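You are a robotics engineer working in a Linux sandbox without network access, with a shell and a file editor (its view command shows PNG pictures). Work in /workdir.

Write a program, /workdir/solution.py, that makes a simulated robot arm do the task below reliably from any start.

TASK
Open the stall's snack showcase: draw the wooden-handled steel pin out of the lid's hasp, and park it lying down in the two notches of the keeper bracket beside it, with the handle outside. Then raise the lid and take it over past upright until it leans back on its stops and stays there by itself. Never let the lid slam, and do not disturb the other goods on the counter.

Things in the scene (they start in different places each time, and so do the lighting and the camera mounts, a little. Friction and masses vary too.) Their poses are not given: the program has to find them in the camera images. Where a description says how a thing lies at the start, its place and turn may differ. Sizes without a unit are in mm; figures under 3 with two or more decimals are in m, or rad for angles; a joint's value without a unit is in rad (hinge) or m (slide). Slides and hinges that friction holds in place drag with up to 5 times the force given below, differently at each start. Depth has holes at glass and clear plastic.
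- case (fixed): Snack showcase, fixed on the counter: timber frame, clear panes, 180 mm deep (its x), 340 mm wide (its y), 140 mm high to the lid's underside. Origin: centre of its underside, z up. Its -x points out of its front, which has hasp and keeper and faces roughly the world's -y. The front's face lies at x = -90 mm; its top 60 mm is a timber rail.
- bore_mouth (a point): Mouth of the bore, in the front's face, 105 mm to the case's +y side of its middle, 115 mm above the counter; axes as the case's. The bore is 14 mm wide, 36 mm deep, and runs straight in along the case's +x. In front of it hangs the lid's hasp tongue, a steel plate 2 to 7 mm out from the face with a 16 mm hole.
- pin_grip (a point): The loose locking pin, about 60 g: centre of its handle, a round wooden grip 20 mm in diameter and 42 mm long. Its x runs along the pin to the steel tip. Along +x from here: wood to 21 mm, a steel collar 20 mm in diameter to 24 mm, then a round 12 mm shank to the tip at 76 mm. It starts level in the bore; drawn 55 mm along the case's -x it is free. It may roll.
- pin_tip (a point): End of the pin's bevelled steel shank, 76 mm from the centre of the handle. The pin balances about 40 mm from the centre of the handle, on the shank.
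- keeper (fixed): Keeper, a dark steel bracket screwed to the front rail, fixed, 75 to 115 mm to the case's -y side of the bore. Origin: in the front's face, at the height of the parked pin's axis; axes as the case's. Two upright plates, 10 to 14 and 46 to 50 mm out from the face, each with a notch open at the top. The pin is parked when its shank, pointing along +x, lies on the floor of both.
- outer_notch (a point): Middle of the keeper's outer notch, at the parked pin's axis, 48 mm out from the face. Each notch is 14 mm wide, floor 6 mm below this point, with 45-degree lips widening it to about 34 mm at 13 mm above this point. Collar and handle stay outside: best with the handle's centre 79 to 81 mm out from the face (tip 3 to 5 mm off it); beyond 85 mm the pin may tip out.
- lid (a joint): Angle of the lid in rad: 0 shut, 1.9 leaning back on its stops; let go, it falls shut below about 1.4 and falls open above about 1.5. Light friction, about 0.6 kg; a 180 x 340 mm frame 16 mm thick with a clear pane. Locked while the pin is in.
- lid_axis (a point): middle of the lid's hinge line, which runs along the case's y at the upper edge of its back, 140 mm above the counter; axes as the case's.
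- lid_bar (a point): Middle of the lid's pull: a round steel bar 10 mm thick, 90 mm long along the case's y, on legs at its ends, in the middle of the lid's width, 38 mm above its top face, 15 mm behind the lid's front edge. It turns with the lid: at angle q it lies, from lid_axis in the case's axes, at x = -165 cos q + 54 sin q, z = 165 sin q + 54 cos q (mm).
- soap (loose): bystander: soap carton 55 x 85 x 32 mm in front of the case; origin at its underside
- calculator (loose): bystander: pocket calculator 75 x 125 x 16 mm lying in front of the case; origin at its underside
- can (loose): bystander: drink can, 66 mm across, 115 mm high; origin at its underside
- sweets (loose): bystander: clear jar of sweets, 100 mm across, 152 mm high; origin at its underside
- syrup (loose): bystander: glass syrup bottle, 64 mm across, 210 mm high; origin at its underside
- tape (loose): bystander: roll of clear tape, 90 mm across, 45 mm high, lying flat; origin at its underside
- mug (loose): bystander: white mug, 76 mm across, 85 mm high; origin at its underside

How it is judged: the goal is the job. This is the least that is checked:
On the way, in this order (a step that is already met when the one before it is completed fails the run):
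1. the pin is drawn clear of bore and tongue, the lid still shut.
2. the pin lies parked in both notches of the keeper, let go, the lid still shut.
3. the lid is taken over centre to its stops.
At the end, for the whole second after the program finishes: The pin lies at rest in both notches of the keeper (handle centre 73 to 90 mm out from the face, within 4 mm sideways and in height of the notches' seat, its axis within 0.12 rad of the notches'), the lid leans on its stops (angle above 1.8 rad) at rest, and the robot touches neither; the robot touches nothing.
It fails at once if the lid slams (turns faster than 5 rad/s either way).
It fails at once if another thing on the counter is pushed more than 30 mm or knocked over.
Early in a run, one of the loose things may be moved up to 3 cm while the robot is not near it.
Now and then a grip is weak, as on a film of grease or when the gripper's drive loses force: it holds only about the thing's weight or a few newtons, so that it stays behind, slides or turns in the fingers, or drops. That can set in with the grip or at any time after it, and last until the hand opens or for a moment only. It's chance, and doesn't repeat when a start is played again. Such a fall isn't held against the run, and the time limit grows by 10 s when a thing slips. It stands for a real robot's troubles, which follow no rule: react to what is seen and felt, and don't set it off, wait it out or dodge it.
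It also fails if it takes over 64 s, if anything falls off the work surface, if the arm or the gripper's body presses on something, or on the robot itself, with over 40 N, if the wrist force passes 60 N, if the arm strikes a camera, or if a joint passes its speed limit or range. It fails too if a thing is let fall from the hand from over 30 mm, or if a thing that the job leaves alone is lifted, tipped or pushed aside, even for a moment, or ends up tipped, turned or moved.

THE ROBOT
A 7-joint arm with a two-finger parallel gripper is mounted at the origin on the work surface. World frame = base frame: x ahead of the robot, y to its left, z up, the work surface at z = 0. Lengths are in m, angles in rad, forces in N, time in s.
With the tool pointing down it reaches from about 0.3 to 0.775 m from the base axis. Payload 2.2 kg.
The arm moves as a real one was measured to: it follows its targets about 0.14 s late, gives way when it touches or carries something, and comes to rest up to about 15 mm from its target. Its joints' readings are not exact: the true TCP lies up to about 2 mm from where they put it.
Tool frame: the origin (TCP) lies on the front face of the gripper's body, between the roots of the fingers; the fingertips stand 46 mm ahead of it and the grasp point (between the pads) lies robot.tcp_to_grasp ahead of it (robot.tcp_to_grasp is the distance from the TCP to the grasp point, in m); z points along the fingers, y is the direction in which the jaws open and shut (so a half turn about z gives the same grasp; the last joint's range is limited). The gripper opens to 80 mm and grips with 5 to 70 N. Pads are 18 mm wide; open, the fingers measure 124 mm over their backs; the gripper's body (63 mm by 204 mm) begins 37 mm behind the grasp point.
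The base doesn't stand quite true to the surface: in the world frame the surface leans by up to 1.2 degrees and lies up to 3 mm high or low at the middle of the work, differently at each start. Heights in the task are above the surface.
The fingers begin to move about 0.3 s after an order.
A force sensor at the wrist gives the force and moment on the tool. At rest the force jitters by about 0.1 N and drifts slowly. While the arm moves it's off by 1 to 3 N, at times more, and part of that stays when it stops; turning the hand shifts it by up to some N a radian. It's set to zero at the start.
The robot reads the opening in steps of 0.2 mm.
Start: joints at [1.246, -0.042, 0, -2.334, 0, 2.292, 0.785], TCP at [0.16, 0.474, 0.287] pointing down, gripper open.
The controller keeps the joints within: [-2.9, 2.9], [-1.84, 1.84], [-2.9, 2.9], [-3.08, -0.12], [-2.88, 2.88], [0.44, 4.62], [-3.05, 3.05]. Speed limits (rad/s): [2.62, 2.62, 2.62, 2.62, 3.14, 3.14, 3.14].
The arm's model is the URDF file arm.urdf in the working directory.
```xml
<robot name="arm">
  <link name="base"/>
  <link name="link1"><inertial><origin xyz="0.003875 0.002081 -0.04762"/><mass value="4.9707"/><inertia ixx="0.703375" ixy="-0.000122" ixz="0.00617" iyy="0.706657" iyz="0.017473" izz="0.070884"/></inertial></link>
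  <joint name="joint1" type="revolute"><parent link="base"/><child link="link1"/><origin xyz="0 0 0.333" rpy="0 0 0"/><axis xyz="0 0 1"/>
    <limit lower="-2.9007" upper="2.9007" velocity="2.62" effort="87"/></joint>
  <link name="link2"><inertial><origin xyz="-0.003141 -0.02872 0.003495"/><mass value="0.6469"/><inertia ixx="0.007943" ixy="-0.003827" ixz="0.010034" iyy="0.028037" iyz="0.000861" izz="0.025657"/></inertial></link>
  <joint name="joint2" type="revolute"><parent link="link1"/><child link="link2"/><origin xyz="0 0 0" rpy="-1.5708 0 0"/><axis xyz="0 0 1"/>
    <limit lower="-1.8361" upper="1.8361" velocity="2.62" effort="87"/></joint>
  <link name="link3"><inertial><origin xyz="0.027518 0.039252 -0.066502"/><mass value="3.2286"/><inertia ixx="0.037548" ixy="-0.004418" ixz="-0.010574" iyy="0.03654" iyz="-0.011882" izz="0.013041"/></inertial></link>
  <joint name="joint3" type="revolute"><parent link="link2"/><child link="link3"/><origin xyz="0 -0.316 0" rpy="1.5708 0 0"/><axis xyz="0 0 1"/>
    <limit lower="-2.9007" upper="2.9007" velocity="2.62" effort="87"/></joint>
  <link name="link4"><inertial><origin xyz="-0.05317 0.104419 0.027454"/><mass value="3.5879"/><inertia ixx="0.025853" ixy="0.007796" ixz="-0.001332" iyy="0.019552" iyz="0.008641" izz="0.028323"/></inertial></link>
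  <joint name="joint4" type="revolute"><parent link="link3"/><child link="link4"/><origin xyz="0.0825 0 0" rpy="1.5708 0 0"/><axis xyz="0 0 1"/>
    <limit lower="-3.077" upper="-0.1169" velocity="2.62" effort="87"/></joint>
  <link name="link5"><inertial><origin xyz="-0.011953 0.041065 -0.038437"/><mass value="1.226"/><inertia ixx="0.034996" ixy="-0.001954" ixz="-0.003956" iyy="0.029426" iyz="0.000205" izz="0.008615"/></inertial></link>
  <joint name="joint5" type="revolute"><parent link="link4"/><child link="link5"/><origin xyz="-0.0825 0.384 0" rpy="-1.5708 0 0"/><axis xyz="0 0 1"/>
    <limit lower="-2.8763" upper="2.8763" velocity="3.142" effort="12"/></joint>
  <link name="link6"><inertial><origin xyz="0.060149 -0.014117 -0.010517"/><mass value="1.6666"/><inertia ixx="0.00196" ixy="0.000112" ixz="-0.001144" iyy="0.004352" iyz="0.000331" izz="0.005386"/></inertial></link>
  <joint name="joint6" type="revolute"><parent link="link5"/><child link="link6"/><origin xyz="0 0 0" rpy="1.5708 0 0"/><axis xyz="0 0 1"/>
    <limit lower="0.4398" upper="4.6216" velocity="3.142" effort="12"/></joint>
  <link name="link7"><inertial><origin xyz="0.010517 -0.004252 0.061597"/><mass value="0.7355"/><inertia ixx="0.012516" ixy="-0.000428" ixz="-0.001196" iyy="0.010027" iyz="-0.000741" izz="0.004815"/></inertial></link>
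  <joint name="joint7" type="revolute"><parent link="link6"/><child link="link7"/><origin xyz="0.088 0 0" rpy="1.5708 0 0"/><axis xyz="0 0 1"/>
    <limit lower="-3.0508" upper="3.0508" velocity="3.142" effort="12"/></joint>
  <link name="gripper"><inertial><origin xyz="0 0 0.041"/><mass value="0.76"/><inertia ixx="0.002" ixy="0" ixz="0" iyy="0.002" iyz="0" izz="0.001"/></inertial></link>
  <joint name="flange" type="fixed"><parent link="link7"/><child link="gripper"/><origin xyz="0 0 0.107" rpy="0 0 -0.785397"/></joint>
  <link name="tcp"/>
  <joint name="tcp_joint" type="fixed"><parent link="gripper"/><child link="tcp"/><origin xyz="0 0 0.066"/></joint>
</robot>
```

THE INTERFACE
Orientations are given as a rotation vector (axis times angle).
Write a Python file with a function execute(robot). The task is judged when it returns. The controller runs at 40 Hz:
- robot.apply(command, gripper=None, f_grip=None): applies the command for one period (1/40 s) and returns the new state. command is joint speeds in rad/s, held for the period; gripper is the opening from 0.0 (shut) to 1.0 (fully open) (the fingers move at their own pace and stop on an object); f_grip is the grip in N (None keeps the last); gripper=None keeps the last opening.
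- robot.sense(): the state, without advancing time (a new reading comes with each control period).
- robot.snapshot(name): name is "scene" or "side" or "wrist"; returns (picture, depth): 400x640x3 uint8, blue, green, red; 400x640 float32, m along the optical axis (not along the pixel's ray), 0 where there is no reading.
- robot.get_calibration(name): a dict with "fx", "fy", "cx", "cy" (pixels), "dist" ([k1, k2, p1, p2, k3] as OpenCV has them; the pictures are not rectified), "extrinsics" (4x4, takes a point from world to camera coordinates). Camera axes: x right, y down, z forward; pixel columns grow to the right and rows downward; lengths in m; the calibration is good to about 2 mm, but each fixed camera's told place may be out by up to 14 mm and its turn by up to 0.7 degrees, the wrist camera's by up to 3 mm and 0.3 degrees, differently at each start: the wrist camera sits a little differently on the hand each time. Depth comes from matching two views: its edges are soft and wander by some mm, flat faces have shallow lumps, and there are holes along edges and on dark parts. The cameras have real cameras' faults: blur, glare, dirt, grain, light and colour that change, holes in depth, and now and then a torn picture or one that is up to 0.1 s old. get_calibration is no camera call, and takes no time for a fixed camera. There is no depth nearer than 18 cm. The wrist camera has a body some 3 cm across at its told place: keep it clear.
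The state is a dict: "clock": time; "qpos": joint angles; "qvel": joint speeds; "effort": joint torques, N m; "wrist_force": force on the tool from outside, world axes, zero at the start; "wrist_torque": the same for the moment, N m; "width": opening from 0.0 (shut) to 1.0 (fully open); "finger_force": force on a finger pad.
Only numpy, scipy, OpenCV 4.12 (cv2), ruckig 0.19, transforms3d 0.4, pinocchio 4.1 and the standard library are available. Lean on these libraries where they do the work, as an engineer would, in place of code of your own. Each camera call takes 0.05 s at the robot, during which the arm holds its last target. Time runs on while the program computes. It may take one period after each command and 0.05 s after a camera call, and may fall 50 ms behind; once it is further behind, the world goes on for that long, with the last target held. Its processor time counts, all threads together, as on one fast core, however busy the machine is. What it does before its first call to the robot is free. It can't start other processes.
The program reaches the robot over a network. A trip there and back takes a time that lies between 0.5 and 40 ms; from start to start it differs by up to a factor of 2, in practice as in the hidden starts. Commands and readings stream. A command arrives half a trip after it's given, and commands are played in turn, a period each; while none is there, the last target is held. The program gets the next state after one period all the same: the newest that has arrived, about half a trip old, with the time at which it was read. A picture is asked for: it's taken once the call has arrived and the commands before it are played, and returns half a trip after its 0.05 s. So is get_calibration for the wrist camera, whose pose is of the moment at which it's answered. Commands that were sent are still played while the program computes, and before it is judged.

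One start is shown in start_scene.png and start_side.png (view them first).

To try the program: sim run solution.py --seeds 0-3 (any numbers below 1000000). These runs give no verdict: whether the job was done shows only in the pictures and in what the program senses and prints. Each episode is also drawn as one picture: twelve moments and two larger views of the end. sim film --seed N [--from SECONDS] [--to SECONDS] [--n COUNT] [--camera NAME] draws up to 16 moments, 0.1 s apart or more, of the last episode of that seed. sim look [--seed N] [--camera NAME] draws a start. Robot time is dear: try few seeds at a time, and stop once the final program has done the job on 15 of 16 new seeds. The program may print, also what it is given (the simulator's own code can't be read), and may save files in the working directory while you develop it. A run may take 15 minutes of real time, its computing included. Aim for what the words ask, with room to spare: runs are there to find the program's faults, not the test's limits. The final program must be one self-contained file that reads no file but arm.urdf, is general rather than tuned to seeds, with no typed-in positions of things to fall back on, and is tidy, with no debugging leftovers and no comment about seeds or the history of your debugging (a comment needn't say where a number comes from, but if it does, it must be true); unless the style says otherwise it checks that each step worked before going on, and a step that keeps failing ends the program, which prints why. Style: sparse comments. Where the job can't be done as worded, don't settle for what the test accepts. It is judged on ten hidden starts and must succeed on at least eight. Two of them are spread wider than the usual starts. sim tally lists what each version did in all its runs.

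View /workdir/start_scene.png

View /workdir/start_side.png

```bash
cd /workdir; ls -la; sim --help; sim run --help; sim look --help; sim film --help; nproc; python3 -V; cat arm.urdf | head -5
```

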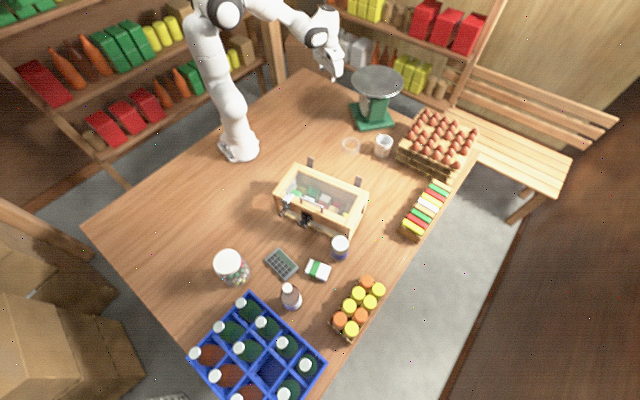

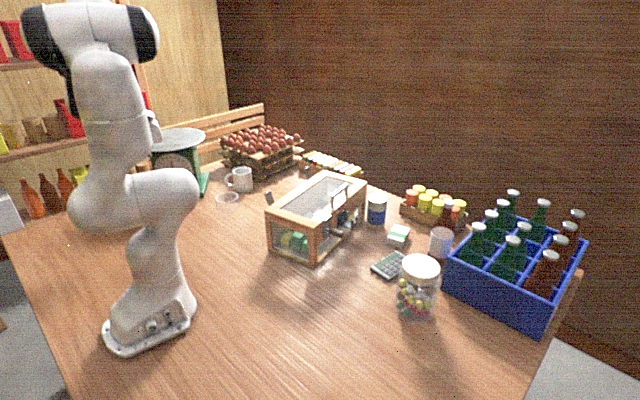

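```text
total 1044
drwxr-xr-x  3 agent agent   4096 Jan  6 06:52 .
drwxr-xr-x 23 root  root    4096 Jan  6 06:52 ..
-rw-r--r--  1 agent agent   3567 Jan  1  1970 arm.urdf
drwxr-xr-x  2 agent agent   4096 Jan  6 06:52 pics
-rw-r--r--  1 agent agent 487477 Jan  1  1970 start_scene.png
-rw-r--r--  1 agent agent 557232 Jan  1  1970 start_side.png
usage: sim [-h] {run,look,film,tally} ...

positional arguments:
  {run,look,film,tally}

options:
  -h, --help            show this help message and exit
usage: sim run [-h] [--seeds SEEDS] [--film] program

positional arguments:
  program

options:
  -h, --help     show this help message and exit
  --seeds SEEDS
  --film
usage: sim look [-h] [--seed SEED] [--camera CAMERA]

options:
  -h, --help       show this help message and exit
  --seed SEED
  --camera CAMERA
usage: sim film [-h] [--seed SEED] [--from START] [--to STOP] [--n N]
                [--camera CAMERA]

options:
  -h, --help       show this help message and exit
  --seed SEED
  --from START
  --to STOP
  --n N
  --camera CAMERA
4
Python 3.13.15
<robot name="arm">
  <link name="base"/>
  <link name="link1"><inertial><origin xyz="0.003875 0.002081 -0.04762"/><mass value="4.9707"/><inertia ixx="0.703375" ixy="-0.000122" ixz="0.00617" iyy="0.706657" iyz="0.017473" izz="0.070884"/></inertial></link>
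  <joint name="joint1" type="revolute"><parent link="base"/><child link="link1"/><origin xyz="0 0 0.333" rpy="0 0 0"/><axis xyz="0 0 1"/>
    <limit lower="-2.9007" upper="2.9007" velocity="2.62" effort="87"/></joint>
```

```bash
cd /workdir; mkdir -p dev data; cat > dev/probe0.py <<'E'
import numpy as np, cv2, pickle, time, os
def execute(robot):
    out={}
    for n in ("scene","side","wrist"):
        im,d=robot.snapshot(n); c=robot.get_calibration(n)
        out[n]=(im,d,c); print(n,c, np.linalg.inv(np.array(c['extrinsics'])))
    s=robot.sense(); print(s, robot.tcp_to_grasp); out['s']=s
    print([a for a in dir(robot) if not a.startswith('_')], os.getcwd())
    pickle.dump(out,open('data/p0_%d.pkl'%int(time.time()*1000),'wb'))
E
sim run dev/probe0.py --seeds 0-5; ls data pics
```

```text
seed 0: ran (1.46 s)
  peaks (forces smoothed over 0.04 s; joint_speed as a share of its limit): {'wrist_N': 0.02, 'joint_speed': 0.0}
  printed:
    scene {'fx': 273.29629629629625, 'fy': 273.29629629629625, 'cx': 319.5, 'cy': 199.5, 'dist': array([-0.0058,  0.0002,  0.    ,  0.    ,  0.    ]), 'extrinsics': array([[ 0.76541678,  0.64345004,  0.0104498 , -0.36658996],
           [ 0.54192568, -0.63572101, -0.54970479, -0.24107829],
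           [-0.34706441,  0.42641629, -0.83529363,  1.42073376],
           [ 0.        ,  0.        ,  0.        ,  1.        ]])} [[ 0.76541678  0.54192568 -0.34706441  0.90432675]
     [ 0.64345004 -0.63572101  0.42641629 -0.52320022]
     [ 0.0104498  -0.54970479 -0.83529363  1.05803876]
     [ 0.          0.          0.          1.        ]]
    side {'fx': 361.84166666666664, 'fy': 361.3666666666667, 'cx': 319.43333333333334, 'cy': 198.23333333333332, 'dist': array([-0.05131,  0.06301, -0.00028,  0.00131, -0.0217 ]), 'extrinsics': array([[ 0.6865223 , -0.726614  , -0.02681822, -0.39909529],
           [-0.36988769, -0.31724904, -0.87323316,  0.28994751],
           [ 0.62599538,  0.60941377, -0.48656412,  0.94985154],
           [ 0.        ,  0.        ,  0.        ,  1.        ]])} [[ 0.6865223  -0.36988769  0.62599538 -0.21336684]
     [-0.726614   -0.31724904  0.60941377 -0.77685526]
     [-0.02681822 -0.87323316 -0.48656412  0.70465242]
     [ 0.          0.          0.          1.        ]]
    wrist {'fx': 359.06666666666666, 'fy': 358.73333333333335, 'cx': 320.3333333333333, 'cy': 201.28333333333333, 'dist': array([-0.05332,  0.06138, -0.0001 ,  0.00027, -0.02009]), 'extrinsics': array([[ 9.47725222e-01, -3.19087150e-01, -5.42354972e-04,
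             2.47816340e-02],
           [-3.02524727e-01, -8.99070836e-01,  3.16465513e-01,
             4.31506130e-01],
           [-1.01467694e-01, -2.99758273e-01, -9.48603861e-01,
             4.96277007e-01],
           [ 0.00000000e+00,  0.00000000e+00,  0.00000000e+00,
             1.00000000e+00]])} [[ 9.47725222e-01 -3.02524727e-01 -1.01467694e-01  1.57411179e-01]
     [-3.19087150e-01 -8.99070836e-01 -2.99758273e-01  5.44625217e-01]
     [-5.42354972e-04  3.16465513e-01 -9.48603861e-01  3.34226917e-01]
     [ 0.00000000e+00  0.00000000e+00  0.00000000e+00  1.00000000e+00]]
    {'clock': 0.1583, 'qpos': array([ 1.24589999e+00, -4.19049825e-02,  1.00636545e-04, -2.33500628e+00,
           -1.38881552e-06,  2.29224679e+00,  7.85401560e-01]), 'qvel': array([ 2.02053172e-04, -4.31476252e-04, -1.19785269e-03,  9.33236603e-04,
            4.27355568e-05, -8.27245851e-04, -1.14950714e-04]), 'effort': array([ -0.02778577, -26.99064248,  -0.1438232 ,  20.81000677,
             0.49815957,   2.34296684,  -0.06027036]), 'wrist_force': array([-0.11103689,  0.09140433, -0.13636038]), 'wrist_torque': array([ 0.00078225,  0.01862421, -0.00715402]), 'finger_force': 0.0, 'width': 1.0002484472049689} 0.0374
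    ['Unreachable', 'apply', 'get_calibration', 'sense', 'snapshot', 'tcp_to_grasp'] /workdir
seed 1: ran (1.46 s)
  peaks (forces smoothed over 0.04 s; joint_speed as a share of its limit): {'wrist_N': 0.02, 'joint_speed': 0.0}
  printed:
    scene {'fx': 273.29629629629625, 'fy': 273.29629629629625, 'cx': 319.5, 'cy': 199.5, 'dist': array([-0.0058,  0.0002,  0.    ,  0.    ,  0.    ]), 'extrinsics': array([[ 0.79326197,  0.60854952, -0.02007333, -0.40355956],
           [ 0.51403388, -0.68699994, -0.51361489, -0.26374305],
           [-0.32635047,  0.39711279, -0.85778599,  1.38890087],
           [ 0.        ,  0.        ,  0.        ,  1.        ]])} [[ 0.79326197  0.51403388 -0.32635047  0.90896976]
     [ 0.60854952 -0.68699994  0.39711279 -0.48715578]
     [-0.02007333 -0.51361489 -0.85778599  1.04781657]
     [ 0.          0.          0.          1.        ]]
    side {'fx': 361.84166666666664, 'fy': 361.3666666666667, 'cx': 319.43333333333334, 'cy': 198.23333333333332, 'dist': array([-0.05131,  0.06301, -0.00028,  0.00131, -0.0217 ]), 'extrinsics': array([[ 0.70582095, -0.70815587, -0.01822232, -0.40264508],
           [-0.36540789, -0.34192491, -0.86577389,  0.29126489],
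           [ 0.6068722 ,  0.61773993, -0.5001035 ,  0.9486841 ],
           [ 0.        ,  0.        ,  0.        ,  1.        ]])} [[ 0.70582095 -0.36540789  0.6068722  -0.18510419]
     [-0.70815587 -0.34192491  0.61773993 -0.77158481]
     [-0.01822232 -0.86577389 -0.5001035   0.71927265]
     [ 0.          0.          0.          1.        ]]
    wrist {'fx': 359.06666666666666, 'fy': 358.73333333333335, 'cx': 320.3333333333333, 'cy': 201.28333333333333, 'dist': array([-0.05332,  0.06138, -0.0001 ,  0.00027, -0.02009]), 'extrinsics': array([[ 9.47725191e-01, -3.19087244e-01, -5.42466897e-04,
             2.47784299e-02],
           [-3.02524772e-01, -8.99070787e-01,  3.16465610e-01,
             4.31502937e-01],
           [-1.01467855e-01, -2.99758321e-01, -9.48603829e-01,
             4.96276020e-01],
           [ 0.00000000e+00,  0.00000000e+00,  0.00000000e+00,
             1.00000000e+00]])} [[ 9.47725191e-01 -3.02524772e-01 -1.01467855e-01  1.57413249e-01]
     [-3.19087244e-01 -8.99070787e-01 -2.99758321e-01  5.44621033e-01]
     [-5.42466897e-04  3.16465610e-01 -9.48603829e-01  3.34226934e-01]
     [ 0.00000000e+00  0.00000000e+00  0.00000000e+00  1.00000000e+00]]
    {'clock': 0.1583, 'qpos': array([ 1.24590091e+00, -4.19153349e-02,  9.78060984e-05, -2.33501031e+00,
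            2.01726708e-06,  2.29224884e+00,  7.85399162e-01]), 'qvel': array([ 1.87057826e-05,  7.49907773e-04,  7.31946131e-04, -1.87982594e-05,
           -1.10974782e-03,  5.14752797e-04,  1.21763419e-04]), 'effort': array([ -0.44298017, -26.64862609,  -0.447048  ,  20.93330629,
             0.5269029 ,   2.36018174,  -0.08226718]), 'wrist_force': array([ 0.03350942,  0.14140465, -0.04533892]), 'wrist_torque': array([ 0.00652841, -0.01869964, -0.00328709]), 'finger_force': 0.0, 'width': 1.0002484472049689} 0.0374
    ['Unreachable', 'apply', 'get_calibration', 'sense', 'snapshot', 'tcp_to_grasp'] /workdir
seed 2: ran (1.46 s)
  peaks (forces smoothed over 0.04 s; joint_speed as a share of its limit): {'wrist_N': 0.04, 'joint_speed': 0.0}
  printed:
    scene {'fx': 273.29629629629625, 'fy': 273.29629629629625, 'cx': 319.5, 'cy': 199.5, 'dist': array([-0.0058,  0.0002,  0.    ,  0.    ,  0.    ]), 'extrinsics': array([[ 0.78731944,  0.61610239,  0.02336527, -0.40562518],
           [ 0.52889684, -0.65543248, -0.53914414, -0.22182777],
           [-0.31685363,  0.43683648, -0.84188934,  1.36828826],
           [ 0.        ,  0.        ,  0.        ,  1.        ]])} [[ 0.78731944  0.52889684 -0.31685363  0.87022771]
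     [ 0.61610239 -0.65543248  0.43683648 -0.49320471]
     [ 0.02336527 -0.53914414 -0.84188934  1.0418277 ]
     [ 0.          0.          0.          1.        ]]
    side {'fx': 361.84166666666664, 'fy': 361.3666666666667, 'cx': 319.43333333333334, 'cy': 198.23333333333332, 'dist': array([-0.05131,  0.06301, -0.00028,  0.00131, -0.0217 ]), 'extrinsics': array([[ 0.70583457, -0.70822158,  0.01482413, -0.40340382],
           [-0.31499707, -0.33254198, -0.88892782,  0.30319867],
           [ 0.63448752,  0.62276643, -0.45780735,  0.93373223],
           [ 0.        ,  0.        ,  0.        ,  1.        ]])} [[ 0.70583457 -0.31499707  0.63448752 -0.21219839]
     [-0.70822158 -0.33254198  0.62276643 -0.76637009]
     [ 0.01482413 -0.88892782 -0.45780735  0.70297132]
     [ 0.          0.          0.          1.        ]]
    wrist {'fx': 359.06666666666666, 'fy': 358.73333333333335, 'cx': 320.3333333333333, 'cy': 201.28333333333333, 'dist': array([-0.05332,  0.06138, -0.0001 ,  0.00027, -0.02009]), 'extrinsics': array([[ 9.47725196e-01, -3.19087228e-01, -5.42297171e-04,
             2.47703446e-02],
           [-3.02524870e-01, -8.99070957e-01,  3.16465035e-01,
             4.31508442e-01],
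           [-1.01467514e-01, -2.99757829e-01, -9.48604021e-01,
             4.96277760e-01],
           [ 0.00000000e+00,  0.00000000e+00,  0.00000000e+00,
             1.00000000e+00]])} [[ 9.47725196e-01 -3.02524870e-01 -1.01467514e-01  1.57422626e-01]
     [-3.19087228e-01 -8.99070957e-01 -2.99757829e-01  5.44623752e-01]
     [-5.42297171e-04  3.16465035e-01 -9.48604021e-01  3.34227177e-01]
     [ 0.00000000e+00  0.00000000e+00  0.00000000e+00  1.00000000e+00]]
    {'clock': 0.1583, 'qpos': array([ 1.24589935e+00, -4.19030587e-02,  1.01023928e-04, -2.33500403e+00,
            7.30673658e-08,  2.29224681e+00,  7.85400462e-01]), 'qvel': array([-7.86678470e-04, -8.94610185e-05, -4.36740215e-04, -1.50845815e-03,
            2.46287279e-04,  1.03362300e-03,  9.06257307e-04]), 'effort': array([ -0.05662293, -27.15754702,  -0.06435442,  20.75748038,
             0.48821282,   2.31332904,  -0.10590486]), 'wrist_force': array([-0.16083312,  0.13278335,  0.03676717]), 'wrist_torque': array([0.01666112, 0.00510326, 0.01412819]), 'finger_force': 0.0, 'width': 1.0002484472049689} 0.0374
    ['Unreachable', 'apply', 'get_calibration', 'sense', 'snapshot', 'tcp_to_grasp'] /workdir
seed 3: ran (1.46 s)
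  peaks (forces smoothed over 0.04 s; joint_speed as a share of its limit): {'wrist_N': 0.04, 'joint_speed': 0.0}
  printed:
    scene {'fx': 273.29629629629625, 'fy': 273.29629629629625, 'cx': 319.5, 'cy': 199.5, 'dist': array([-0.0058,  0.0002,  0.    ,  0.    ,  0.    ]), 'extrinsics': array([[ 0.76916764,  0.63883409,  0.01649684, -0.37991584],
           [ 0.5551869 , -0.65522574, -0.51229555, -0.26280519],
           [-0.31646271,  0.40319999, -0.85865076,  1.37316831],
           [ 0.        ,  0.        ,  0.        ,  1.        ]])} [[ 0.76916764  0.5551869  -0.31646271  0.87268154]
     [ 0.63883409 -0.65522574  0.40319999 -0.48315498]
     [ 0.01649684 -0.51229555 -0.85865076  1.05070548]
     [ 0.          0.          0.          1.        ]]
    side {'fx': 361.84166666666664, 'fy': 361.3666666666667, 'cx': 319.43333333333334, 'cy': 198.23333333333332, 'dist': array([-0.05131,  0.06301, -0.00028,  0.00131, -0.0217 ]), 'extrinsics': array([[ 0.71628564, -0.69715816,  0.03008939, -0.39628209],
           [-0.31680369, -0.36331037, -0.87615124,  0.25962998],
           [ 0.62174778,  0.61804213, -0.48109628,  0.92688095],
           [ 0.        ,  0.        ,  0.        ,  1.        ]])} [[ 0.71628564 -0.31680369  0.62174778 -0.21018326]
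     [-0.69715816 -0.36331037  0.61804213 -0.75479651]
     [ 0.03008939 -0.87615124 -0.48109628  0.68531799]
     [ 0.          0.          0.          1.        ]]
    wrist {'fx': 359.06666666666666, 'fy': 358.73333333333335, 'cx': 320.3333333333333, 'cy': 201.28333333333333, 'dist': array([-0.05332,  0.06138, -0.0001 ,  0.00027, -0.02009]), 'extrinsics': array([[ 9.47713641e-01, -3.19121544e-01, -5.43586553e-04,
             2.47784367e-02],
           [-3.02557222e-01, -8.99060678e-01,  3.16463306e-01,
             4.31507369e-01],
           [-1.01478976e-01, -2.99752126e-01, -9.48604596e-01,
             4.96275500e-01],
           [ 0.00000000e+00,  0.00000000e+00,  0.00000000e+00,
             1.00000000e+00]])} [[ 9.47713641e-01 -3.02557222e-01 -1.01478976e-01  1.57434338e-01]
     [-3.19121544e-01 -8.99060678e-01 -2.99752126e-01  5.44618277e-01]
     [-5.43586553e-04  3.16463306e-01 -9.48604596e-01  3.34226441e-01]
     [ 0.00000000e+00  0.00000000e+00  0.00000000e+00  1.00000000e+00]]
    {'clock': 0.1583, 'qpos': array([ 1.24589422e+00, -4.19068132e-02,  6.79766042e-05, -2.33500672e+00,
           -1.49955256e-06,  2.29225030e+00,  7.85400493e-01]), 'qvel': array([ 0.0001365 ,  0.00074047,  0.00127855,  0.00042752, -0.00127778,
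           -0.00056981,  0.0003393 ]), 'effort': array([  0.4206279 , -27.0510099 ,   0.41772767,  20.74492034,
             0.43998463,   2.24430788,  -0.06914317]), 'wrist_force': array([-0.08783894,  0.15763717,  0.08124005]), 'wrist_torque': array([-0.00197413, -0.01492861,  0.00499217]), 'finger_force': 0.0, 'width': 1.0002484472049689} 0.0374
    ['Unreachable', 'apply', 'get_calibration', 'sense', 'snapshot', 'tcp_to_grasp'] /workdir
seed 4: ran (1.46 s)
  peaks (forces smoothed over 0.04 s; joint_speed as a share of its limit): {'wrist_N': 0.02, 'joint_speed': 0.0}
  printed:
    scene {'fx': 273.29629629629625, 'fy': 273.29629629629625, 'cx': 319.5, 'cy': 199.5, 'dist': array([-0.0058,  0.0002,  0.    ,  0.    ,  0.    ]), 'extrinsics': array([[ 0.7202768 ,  0.69365706, -0.0064193 , -0.32549241],
           [ 0.57090502, -0.59801985, -0.56252974, -0.2297327 ],
           [-0.3940416 ,  0.40151231, -0.82675213,  1.42854173],
           [ 0.        ,  0.        ,  0.        ,  1.        ]])} [[ 0.7202768   0.57090502 -0.3940416   0.92850505]
     [ 0.69365706 -0.59801985  0.40151231 -0.4851817 ]
     [-0.0064193  -0.56252974 -0.82675213  1.049729  ]
     [ 0.          0.          0.          1.        ]]
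    side {'fx': 361.84166666666664, 'fy': 361.3666666666667, 'cx': 319.43333333333334, 'cy': 198.23333333333332, 'dist': array([-0.05131,  0.06301, -0.00028,  0.00131, -0.0217 ]), 'extrinsics': array([[ 0.67289641, -0.73922136, -0.02760804, -0.39987898],
           [-0.38631503, -0.31933616, -0.8653237 ,  0.29730239],
           [ 0.63084952,  0.59293861, -0.50045248,  0.94523127],
           [ 0.        ,  0.        ,  0.        ,  1.        ]])} [[ 0.67289641 -0.38631503  0.63084952 -0.21236919]
     [-0.73922136 -0.31933616  0.59293861 -0.7611238 ]
     [-0.02760804 -0.8653237  -0.50045248  0.71926626]
     [ 0.          0.          0.          1.        ]]
    wrist {'fx': 359.06666666666666, 'fy': 358.73333333333335, 'cx': 320.3333333333333, 'cy': 201.28333333333333, 'dist': array([-0.05332,  0.06138, -0.0001 ,  0.00027, -0.02009]), 'extrinsics': array([[ 9.47725262e-01, -3.19087031e-01, -5.42365975e-04,
             2.47799486e-02],
           [-3.02524668e-01, -8.99071043e-01,  3.16464983e-01,
             4.31502881e-01],
           [-1.01467497e-01, -2.99757780e-01, -9.48604038e-01,
             4.96275473e-01],
           [ 0.00000000e+00,  0.00000000e+00,  0.00000000e+00,
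             1.00000000e+00]])} [[ 9.47725262e-01 -3.02524668e-01 -1.01467497e-01  1.57411513e-01]
     [-3.19087031e-01 -8.99071043e-01 -2.99757780e-01  5.44621139e-01]
     [-5.42365975e-04  3.16464983e-01 -9.48604038e-01  3.34226806e-01]
     [ 0.00000000e+00  0.00000000e+00  0.00000000e+00  1.00000000e+00]]
    {'clock': 0.1583, 'qpos': array([ 1.24590158e+00, -4.19125775e-02,  1.02110046e-04, -2.33501263e+00,
            2.60721539e-06,  2.29224663e+00,  7.85399160e-01]), 'qvel': array([ 0.00174611,  0.000274  , -0.00063673,  0.00022033,  0.00155508,
           -0.00106716, -0.0006561 ]), 'effort': array([ -0.2324188 , -26.60709617,  -0.35219054,  20.91479861,
             0.5814877 ,   2.31524423,  -0.0566744 ]), 'wrist_force': array([-0.1176623 , -0.15852425,  0.01155054]), 'wrist_torque': array([-0.01342301,  0.00270782,  0.00085162]), 'finger_force': 0.0, 'width': 1.0002484472049689} 0.0374
    ['Unreachable', 'apply', 'get_calibration', 'sense', 'snapshot', 'tcp_to_grasp'] /workdir
seed 5: ran (1.46 s)
  peaks (forces smoothed over 0.04 s; joint_speed as a share of its limit): {'wrist_N': 0.02, 'joint_speed': 0.0}
  printed:
    scene {'fx': 273.29629629629625, 'fy': 273.29629629629625, 'cx': 319.5, 'cy': 199.5, 'dist': array([-0.0058,  0.0002,  0.    ,  0.    ,  0.    ]), 'extrinsics': array([[ 0.75853426,  0.65162018,  0.00411244, -0.37451531],
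           [ 0.54952751, -0.63627364, -0.54145672, -0.25995497],
           [-0.35020749,  0.41297337, -0.84071857,  1.40886884],
           [ 0.        ,  0.        ,  0.        ,  1.        ]])} [[ 0.75853426  0.54952751 -0.35020749  0.92033151]
     [ 0.65162018 -0.63627364  0.41297337 -0.50318607]
     [ 0.00411244 -0.54145672 -0.84071857  1.04524801]
     [ 0.          0.          0.          1.        ]]
    side {'fx': 361.84166666666664, 'fy': 361.3666666666667, 'cx': 319.43333333333334, 'cy': 198.23333333333332, 'dist': array([-0.05131,  0.06301, -0.00028,  0.00131, -0.0217 ]), 'extrinsics': array([[ 0.71005984, -0.7035614 , -0.02857221, -0.38265555],
           [-0.35175524, -0.31926817, -0.87996369,  0.30493474],
           [ 0.60998629,  0.6348773 , -0.47418092,  0.96734198],
           [ 0.        ,  0.        ,  0.        ,  1.        ]])} [[ 0.71005984 -0.35175524  0.60998629 -0.21109461]
     [-0.7035614  -0.31926817  0.6348773  -0.78600919]
     [-0.02857221 -0.87996369 -0.47418092  0.71609329]
     [ 0.          0.          0.          1.        ]]
    wrist {'fx': 359.06666666666666, 'fy': 358.73333333333335, 'cx': 320.3333333333333, 'cy': 201.28333333333333, 'dist': array([-0.05332,  0.06138, -0.0001 ,  0.00027, -0.02009]), 'extrinsics': array([[ 9.47725156e-01, -3.19087347e-01, -5.42557649e-04,
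             2.47723178e-02],
           [-3.02524876e-01, -8.99070862e-01,  3.16465298e-01,
             4.31508475e-01],
           [-1.01467870e-01, -2.99757987e-01, -9.48603932e-01,
             4.96278256e-01],
           [ 0.00000000e+00,  0.00000000e+00,  0.00000000e+00,
             1.00000000e+00]])} [[ 9.47725156e-01 -3.02524876e-01 -1.01467870e-01  1.57420997e-01]
     [-3.19087347e-01 -8.99070862e-01 -2.99757987e-01  5.44624600e-01]
     [-5.42557649e-04  3.16465298e-01 -9.48603932e-01  3.34227487e-01]
     [ 0.00000000e+00  0.00000000e+00  0.00000000e+00  1.00000000e+00]]
    {'clock': 0.1583, 'qpos': array([ 1.24590318e+00, -4.19048958e-02,  9.92321809e-05, -2.33500247e+00,
           -1.34717765e-06,  2.29224736e+00,  7.85400495e-01]), 'qvel': array([-1.30377848e-03,  4.59751523e-04,  2.59862416e-04,  2.60894127e-04,
            3.24628983e-04, -8.24144089e-06,  1.66901367e-04]), 'effort': array([ -0.16726714, -27.11606942,  -0.17979067,  20.68951788,
             0.46129758,   2.29020505,  -0.08997312]), 'wrist_force': array([-0.1216166,  0.0842796, -0.0518641]), 'wrist_torque': array([0.00374157, 0.02039103, 0.01793204]), 'finger_force': 0.0, 'width': 1.0002484472049689} 0.0374
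    ['Unreachable', 'apply', 'get_calibration', 'sense', 'snapshot', 'tcp_to_grasp'] /workdir
6 run
data:
p0_1799218351036.pkl
p0_1799218351297.pkl
p0_1799218351485.pkl
p0_1799218351851.pkl
p0_1799218357257.pkl
p0_1799218357817.pkl

pics:
```

```bash
cd /workdir; cat > dev/v0.py <<'E'
import numpy as np, cv2, pickle, glob
rows=[];tops=[]
for f in sorted(glob.glob('data/p0_*.pkl')):
    o=pickle.load(open(f,'rb'))
    row=[];t=[]
    for n in ('scene','side'):
        im,d,c=o[n]
        K=np.array([[c['fx'],0,c['cx']],[0,c['fy'],c['cy']],[0,0,1]])
        uv=np.mgrid[0:400,0:640][::-1].reshape(2,-1).T.astype(float)
        xy=cv2.undistortPoints(uv[:,None],K,c['dist'])[:,0]
        P=np.c_[xy,np.ones(len(xy))]*d.reshape(-1,1)
        T=np.linalg.inv(c['extrinsics']); W=P@T[:3,:3].T+T[:3,3]
        ok=(d.ravel()>0)&(W[:,0]>0.1)&(W[:,0]<0.9)&(abs(W[:,1]+.05)<.45)&(W[:,2]<.3)&(W[:,2]>-.03)
        W=W[ok]; top=np.zeros((300,267,3),np.uint8)
        o_=np.argsort(W[:,2]); W=W[o_]
        col=cv2.applyColorMap(np.clip(W[:,2]/.22*255,0,255).astype(np.uint8)[:,None],cv2.COLORMAP_JET)[:,0]
        top[((.4-W[:,1])/.003).astype(int).clip(0,299),((W[:,0]-.1)/.003).astype(int).clip(0,266)]=col
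        t.append(top)
    tops.append(np.vstack(t))
    rows.append(o['scene'][0][100:340,170:450])
cv2.imwrite('pics/tops.png',np.hstack(tops))
cv2.imwrite('pics/sc.png',cv2.resize(np.vstack([np.hstack(rows[:3]),np.hstack(rows[3:])]),None,fx=2,fy=2,interpolation=cv2.INTER_CUBIC))
cv2.imwrite('pics/w.png',o['wrist'][0])
E
python3 dev/v0.py
```

View /workdir/pics/tops.png

View /workdir/pics/sc.png

View /workdir/pics/w.png

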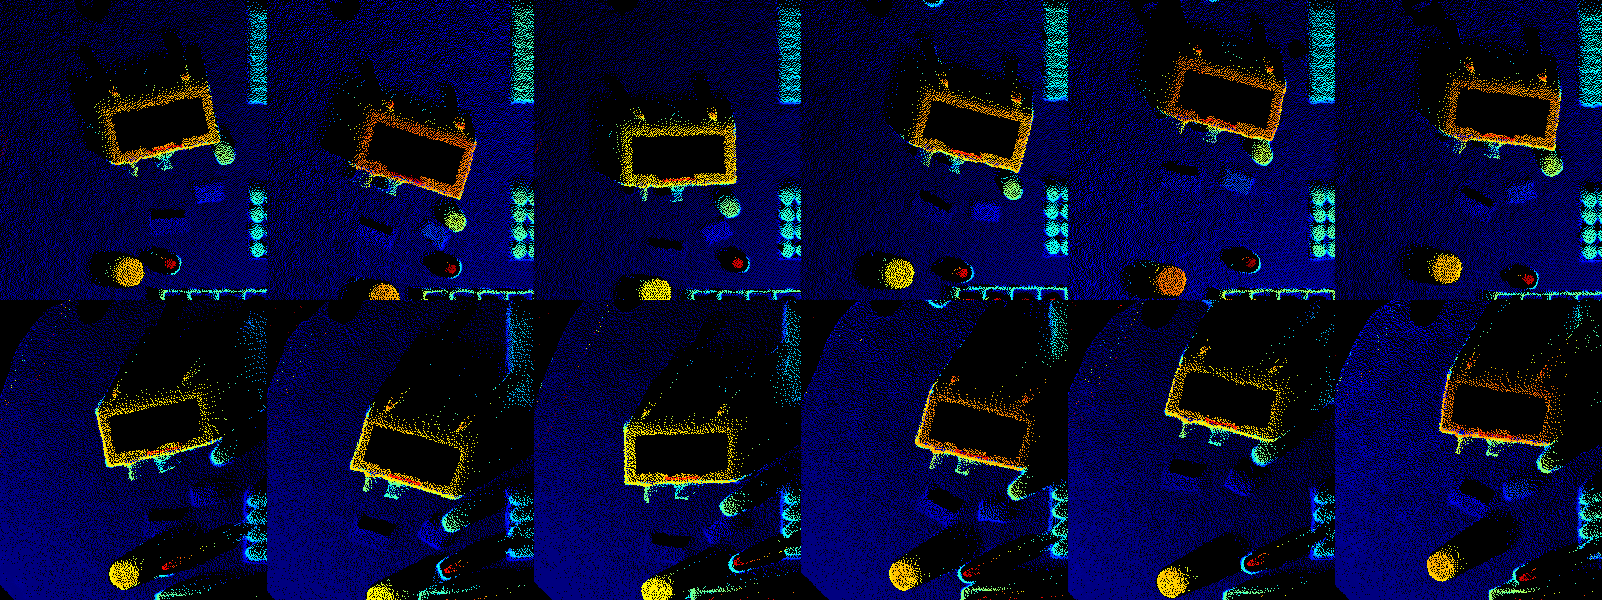

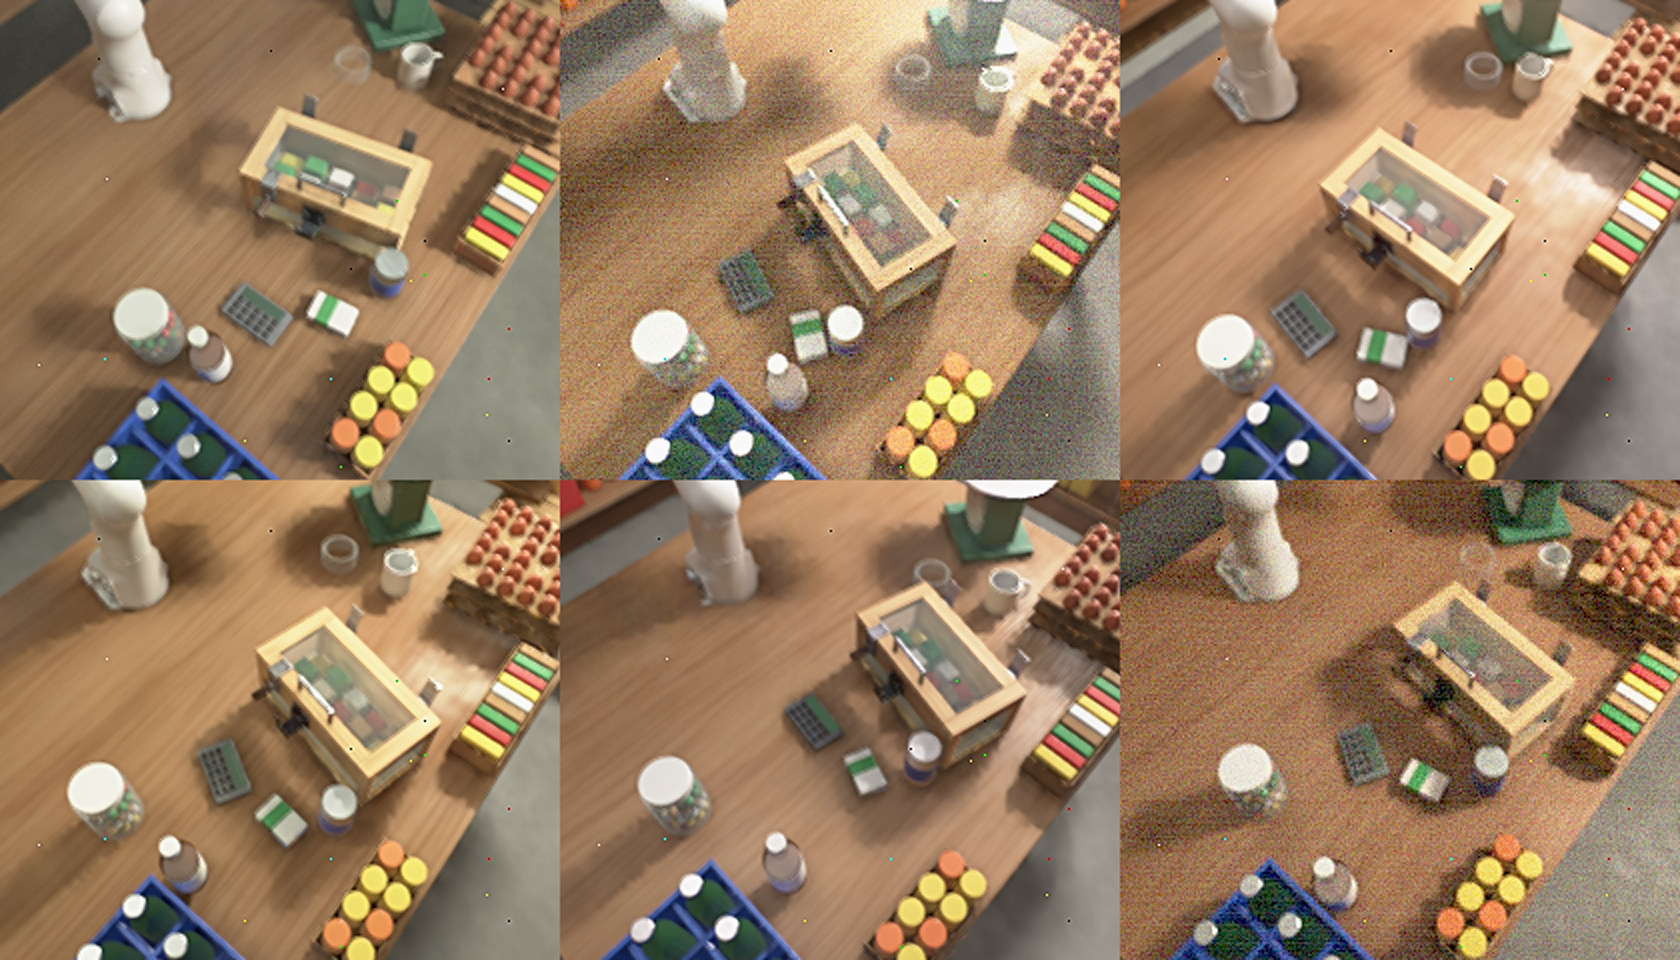

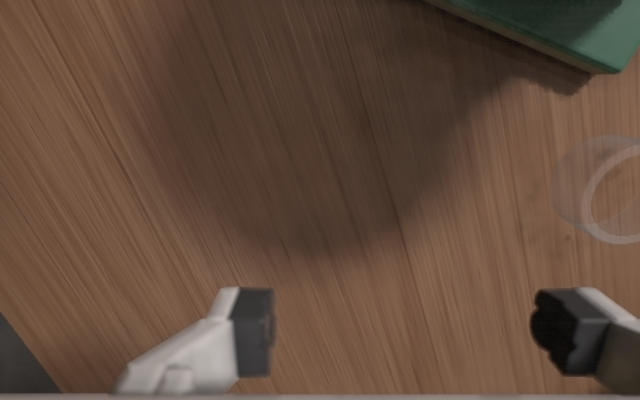

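```bash
cd /workdir; cat > dev/base.py <<'E'
import numpy as np, cv2, pinocchio as pin
from scipy.spatial.transform import Rotation as Rot
from scipy.optimize import least_squares
cv2.setNumThreads(1)
DT=0.025
MODEL=pin.buildModelFromUrdf("arm.urdf"); DATA=MODEL.createData(); TCP=MODEL.getFrameId("tcp")
QLO=np.array([-2.9,-1.84,-2.9,-3.08,-2.88,0.44,-3.05]); QHI=np.array([2.9,1.84,2.9,-0.12,2.88,4.62,3.05])
def pose(R,p):
    T=np.eye(4);T[:3,:3]=R;T[:3,3]=p;return T
def rot(axis,a): return Rot.from_euler(axis,a).as_matrix()
G=pose(np.eye(3),[0,0,.0374])
def fk(q):
    pin.framesForwardKinematics(MODEL,DATA,q); return DATA.oMf[TCP].homogeneous@G
def jac(q):
    J=pin.computeFrameJacobian(MODEL,DATA,q,TCP,pin.LOCAL_WORLD_ALIGNED).copy()
    r=fk(q)[:3,2]*.0374
    J[:3]-=pin.skew(r)@J[3:]; return J
def ik(T,q,n=60):
    q=q.copy()
    for _ in range(n):
        C=fk(q); e=np.r_[T[:3,3]-C[:3,3],pin.log3(T[:3,:3]@C[:3,:3].T)]
        J=jac(q); Ji=J.T@np.linalg.inv(J@J.T+1e-5*np.eye(6))
        ns=np.zeros(7); ns[2]=-.2*q[2]
        d=Ji@e+ns-Ji@(J@ns); q=np.clip(q+d*min(1,.3/(abs(d).max()+1e-9)),QLO+.05,QHI-.05)
    return q
def cloud(d,c,step=1):
    K=np.array([[c['fx'],0,c['cx']],[0,c['fy'],c['cy']],[0,0,1]])
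    v,u=np.nonzero(d[::step,::step]>0); v*=step;u*=step
    xy=cv2.undistortPoints(np.c_[u,v].astype(np.float32)[:,None],K,c['dist'])[:,0]
    P=np.c_[xy,np.ones(len(xy))]*d[v,u][:,None]
    T=np.linalg.inv(c['extrinsics']); return P@T[:3,:3].T+T[:3,3]
def plane(W):
    k=abs(W[:,2])<.04
    for tol in (.015,.008,.005,.004):
        A=np.c_[W[:,:2],np.ones(len(W))]; c=np.linalg.lstsq(A[k],W[k,2],rcond=None)[0]; k=abs(W[:,2]-A@c)<tol
    return c
def coarse(W):
    W=W[(W[:,0]>.15)&(W[:,0]<.9)&(abs(W[:,1]-.05)<.45)]
    c=plane(W); h=W[:,2]-np.c_[W[:,:2],np.ones(len(W))]@c
    P=W[abs(h-.154)<.012]; res=.005
    g=np.zeros((200,200),np.float32); g[((P[:,1]+.45)/res).astype(int),((P[:,0])/res).astype(int)]=1
    g=cv2.dilate(g,np.ones((2,2)))
    yy,xx=np.mgrid[-45:46,-45:46]*res; best=(-1e9,)
    for yaw in np.pi/2+np.arange(-.9,.91,.03):
        a=xx*np.cos(yaw)+yy*np.sin(yaw); b=-xx*np.sin(yaw)+yy*np.cos(yaw)
        e=np.maximum(abs(a)-.09,abs(b)-.17)
        k=((e<0)&(e>-.03))*1.-((e>0)&(e<.02))*.7-(e<-.04)*.3
        s=cv2.filter2D(g,-1,k.astype(np.float32),borderType=cv2.BORDER_CONSTANT)/((e<0)&(e>-.03)).sum()
        i,j=np.unravel_index(s.argmax(),s.shape)
        if s[i,j]>best[0]: best=(s[i,j],j*res,i*res-.45,yaw)
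    return best,c
E
cat > dev/t1.py <<'E'
import sys; sys.path.insert(0,'dev')
from base import *
import pickle,glob,time
for f in sorted(glob.glob('data/p0_*.pkl')):
    o=pickle.load(open(f,'rb'))
    for n in ('scene','side'):
        t=time.time(); b,c=coarse(cloud(o[n][1],o[n][2])); print(n,np.round(b,3),c.round(3),round(time.time()-t,2))
T=fk(o['s']['qpos'])
print(np.linalg.inv(T)@np.linalg.inv(o['wrist'][2]['extrinsics']))
E
python3 dev/t1.py
cat dev/base.py > dev/probe1.py; cat >> dev/probe1.py <<'E'
import pickle,time
def execute(robot):
    out={'shots':[],'log':[]}
    bs=[]
    for n in ('scene','side'):
        im,d=robot.snapshot(n); c=robot.get_calibration(n); out[n]=(im,d,c); bs.append(coarse(cloud(d,c))[0])
    b=np.mean(bs,0); print(b); C=pose(rot('z',b[3]),[b[1],b[2],0]); out['C']=C
    qt=robot.sense()['qpos'].copy()
    def step(qd,g=None):
        nonlocal qt
        s=robot.apply((qd-qt)/DT,g); qt=qd.copy(); out['log'].append((qt,s)); return s
    def go(T,dur,hold=.7,g=None):
        q0=qt.copy(); q1=ik(T,q0); n=int(dur/DT)
        for i in range(1,n+1):
            x=i/n; step(q0+(q1-q0)*(10*x**3-15*x**4+6*x**5),g)
        for i in range(int(hold/DT)): s=step(q1)
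        print(q1.round(2),((fk(s['qpos'])-T)[:3,3]*1e3).round(1),(s['qpos']-q1).round(4),s['wrist_force'].round(1))
        im,d=robot.snapshot('wrist'); c=robot.get_calibration('wrist'); out['shots'].append((im,d,c,robot.sense()))
    def front(x,y,z,tilt): return C@pose(rot('y',-tilt)@np.diag([-1.,1,-1]),[x,y,z])
    go(front(-.10,.02,.36,0),2.6)
    go(front(-.15,.04,.25,0),1.2)
    go(front(-.19,.04,.23,.35),1.2)
    go(front(-.15,.105,.19,.26),1.2)
    go(front(-.17,.01,.19,.26),1.2,g=.25)
    go(front(-.175,.01,.19,.26),.5)
    go(front(-.175,.013,.19,.26),.5)
    go(front(-.175,.013,.193,.26),.5)
    pickle.dump(out,open('data/p1_%.3f_%.3f.pkl'%(b[1],b[2]),'wb'))
E
sim run dev/probe1.py --seeds 0-2
```

```text
scene [0.875 0.58  0.025 1.781] [-0.014  0.003  0.009] 0.2
side [0.803 0.57  0.02  1.781] [-0.019  0.     0.001] 0.17
scene [ 0.832  0.545 -0.065  1.271] [-0.006  0.018  0.016] 0.19
side [ 0.86   0.535 -0.07   1.301] [-0.005  0.016 -0.001] 0.18
scene [ 0.844  0.535 -0.07   1.571] [ 0.023  0.001 -0.021] 0.18
side [ 0.794  0.54  -0.065  1.571] [ 0.024 -0.005 -0.024] 0.18
scene [0.857 0.61  0.01  1.331] [ 0.002  0.024 -0.   ] 0.24
side [0.805 0.625 0.01  1.331] [ 0.013  0.018 -0.002] 0.25
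scene [0.852 0.575 0.1   1.331] [-0.019 -0.004  0.02 ] 0.24
side [0.793 0.575 0.1   1.301] [-0.016  0.001  0.003] 0.19
scene [0.86  0.6   0.06  1.421] [-0.004  0.012  0.008] 0.18
side [0.789 0.59  0.07  1.451] [0.005 0.023 0.007] 0.17
[[ 3.03724270e-05 -9.48872789e-01 -3.15658724e-01  6.66506088e-02]
 [ 9.99999854e-01  1.99389829e-04 -5.03148332e-04 -2.46038875e-02]
 [ 5.40362899e-04 -3.15658662e-01  9.48872656e-01 -8.45489200e-02]
 [ 0.00000000e+00  0.00000000e+00  0.00000000e+00  1.00000000e+00]]
seed 0: ran (16.38 s, 0.35 s of it while the program computed)
  peaks (forces smoothed over 0.04 s; joint_speed as a share of its limit): {'wrist_N': 1.12, 'joint_speed': 0.43}
  printed:
    [ 0.83054174  0.54       -0.0675      1.28579633]
    [-0.31 -0.11 -0.   -2.12 -0.    2.    2.33] [ 4.  -2.4 -9.7] [ 0.0112  0.0205 -0.0133 -0.0022  0.0002  0.0228 -0.0198] [ -2.1 -11.5  -0.1]
    [-0.41 -0.04 -0.   -2.33 -0.    2.29  2.23] [ 0.9  1.  -2. ] [ 0.0166  0.0109 -0.0141  0.011   0.     -0.0145  0.0135] [ -2.2 -11.6   0.1]
    [-0.59  0.07 -0.   -2.25  0.41  2.17  1.8 ] [-4.1  0.5 -3.4] [ 0.016  -0.0085 -0.0111 -0.0195 -0.0233  0.0215  0.0207] [ -1.9 -10.8  -1.9]
    [-0.5  -0.07  0.   -2.54  0.37  2.38  1.86] [ 3.6 -3.3 -6.4] [-0.0066  0.0362 -0.0005  0.0273  0.0102 -0.0151 -0.0279] [ -2.  -11.2  -1.3]
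    [-0.5   0.18 -0.   -2.21  0.35  2.31  1.89] [-1.9  1.  -3.5] [-0.0017 -0.0027 -0.0004 -0.0174  0.0294  0.0211 -0.0337] [ -1.9 -11.   -1.7]
    [-0.51  0.18 -0.   -2.21  0.34  2.3   1.89] [ 0.   5.3 -2.8] [ 0.0076 -0.0056 -0.0004 -0.0202  0.0293  0.0244 -0.0265] [ -1.7 -11.1  -1.5]
    [-0.51  0.18 -0.   -2.22  0.34  2.31  1.88] [ 2.4  4.  -2.9] [ 0.0073  0.0018 -0.0004 -0.0098  0.0286  0.0204 -0.0242] [ -1.9 -11.3  -1.6]
    [-0.51  0.17 -0.   -2.22  0.34  2.3   1.89] [ 2.1  4.2 -6. ] [ 0.0077  0.0072 -0.0004 -0.0112  0.0294  0.0253 -0.0269] [ -1.8 -11.3  -1.5]
seed 1: ran (16.3 s, 0.26 s of it while the program computed)
  peaks (forces smoothed over 0.04 s; joint_speed as a share of its limit): {'wrist_N': 1.04, 'joint_speed': 0.38}
  printed:
    [0.84240911 0.575      0.0225     1.78079633]
    [-0.14  0.08 -0.   -1.88  0.    1.96  2.01] [-3.5 -1.3 -3.9] [ 0.0088 -0.0125 -0.012  -0.028  -0.0001  0.0239 -0.0204] [-5.8  4.9 -0. ]
    [-0.23  0.19 -0.   -2.04  0.    2.22  1.92] [ 0.7  0.1 -2.9] [ 0.0133  0.0123 -0.0128  0.0125 -0.     -0.0143  0.0127] [-5.7  4.9  0.4]
    [-0.37  0.37 -0.   -1.81  0.31  1.96  1.62] [-3.7 -0.9 -4.2] [ 0.0134 -0.0083 -0.0098 -0.022  -0.0215  0.0226  0.0167] [-5.6  3.5  0.6]
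    [-0.34  0.19 -0.   -2.19  0.28  2.22  1.62] [ 5.2 -1.4 -5.9] [-0.0037  0.0324 -0.0005  0.0305  0.0153 -0.0175  0.005 ] [-5.7  3.8  0.6]
    [-0.3   0.43  0.   -1.82  0.27  2.11  1.7 ] [-2.2  0.9 -3.3] [-0.0033 -0.0063 -0.0003 -0.0222  0.0276  0.0221 -0.0312] [-5.6  3.9  0.5]
    [-0.3   0.44 -0.   -1.81  0.26  2.1   1.69] [-2.   5.2 -2. ] [ 0.0038 -0.0117 -0.0003 -0.0276  0.0266  0.0246 -0.0264] [-5.9  3.6  0.5]
    [-0.3   0.43 -0.   -1.82  0.26  2.11  1.69] [ 0.5  4.5 -2.1] [ 0.0037 -0.0044 -0.0003 -0.0161  0.0259  0.0203 -0.0232] [-6.1  3.6  0.5]
    [-0.31  0.43 -0.   -1.82  0.26  2.1   1.69] [ 0.3  4.6 -5.1] [ 0.004  -0.0002 -0.0003 -0.0176  0.0265  0.0246 -0.0248] [-5.9  3.9  0.5]
seed 2: ran (16.47 s, 0.41 s of it while the program computed)
  peaks (forces smoothed over 0.04 s; joint_speed as a share of its limit): {'wrist_N': 1.04, 'joint_speed': 0.39}
  printed:
    [0.82713249 0.6175     0.01       1.33079633]
    [-0.14  0.08 -0.   -1.89  0.    1.97  2.45] [-3.4 -1.3 -3.9] [ 0.0089 -0.0125 -0.012  -0.028  -0.0001  0.0241 -0.0203] [-2.3  1.   0.1]
    [-0.23  0.12 -0.   -2.13  0.    2.25  2.37] [ 1.2  0.2 -2.8] [ 0.0139  0.0135 -0.013   0.0138 -0.     -0.0146  0.0131] [-2.6  1.2  0.1]
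    [-0.39  0.18 -0.   -2.1   0.43  2.18  1.94] [-4.2 -0.6 -3.6] [ 0.0139 -0.008  -0.0102 -0.0197 -0.023   0.0209  0.0201] [-3.   1.1  0.2]
    [-0.29  0.06  0.   -2.39  0.39  2.4   2.02] [ 5.  -2.  -6.7] [-0.0058  0.0347 -0.0001  0.0286  0.0159 -0.0154 -0.0293] [-2.5  0.8  0.1]
    [-0.32  0.3  -0.   -2.04  0.35  2.29  2.04] [-0.9  4.1 -3.4] [ 0.0046 -0.004   0.     -0.0195  0.0297  0.024  -0.03  ] [-2.4  0.9 -0. ]
    [-0.33  0.31 -0.   -2.04  0.35  2.29  2.03] [-1.   4.4 -3. ] [ 0.0052 -0.0052 -0.     -0.0204  0.0282  0.0241 -0.0227] [-2.6  0.8  0. ]
    [-0.33  0.3   0.   -2.05  0.35  2.29  2.03] [ 1.8  3.8 -3.1] [ 0.0054  0.0025 -0.     -0.0088  0.0271  0.0199 -0.0208] [-2.6  0.9 -0.1]
    [-0.33  0.29 -0.   -2.05  0.35  2.29  2.03] [ 1.5  3.9 -6.2] [ 0.0058  0.0074 -0.     -0.0102  0.0285  0.0247 -0.0233] [-2.5  1.1 -0.2]
seed 0 drawn, picture: /workdir/pics/film_9_0.png
seed 1 drawn, picture: /workdir/pics/film_9_1.png
seed 2 drawn, picture: /workdir/pics/film_9_2.png
3 run
```

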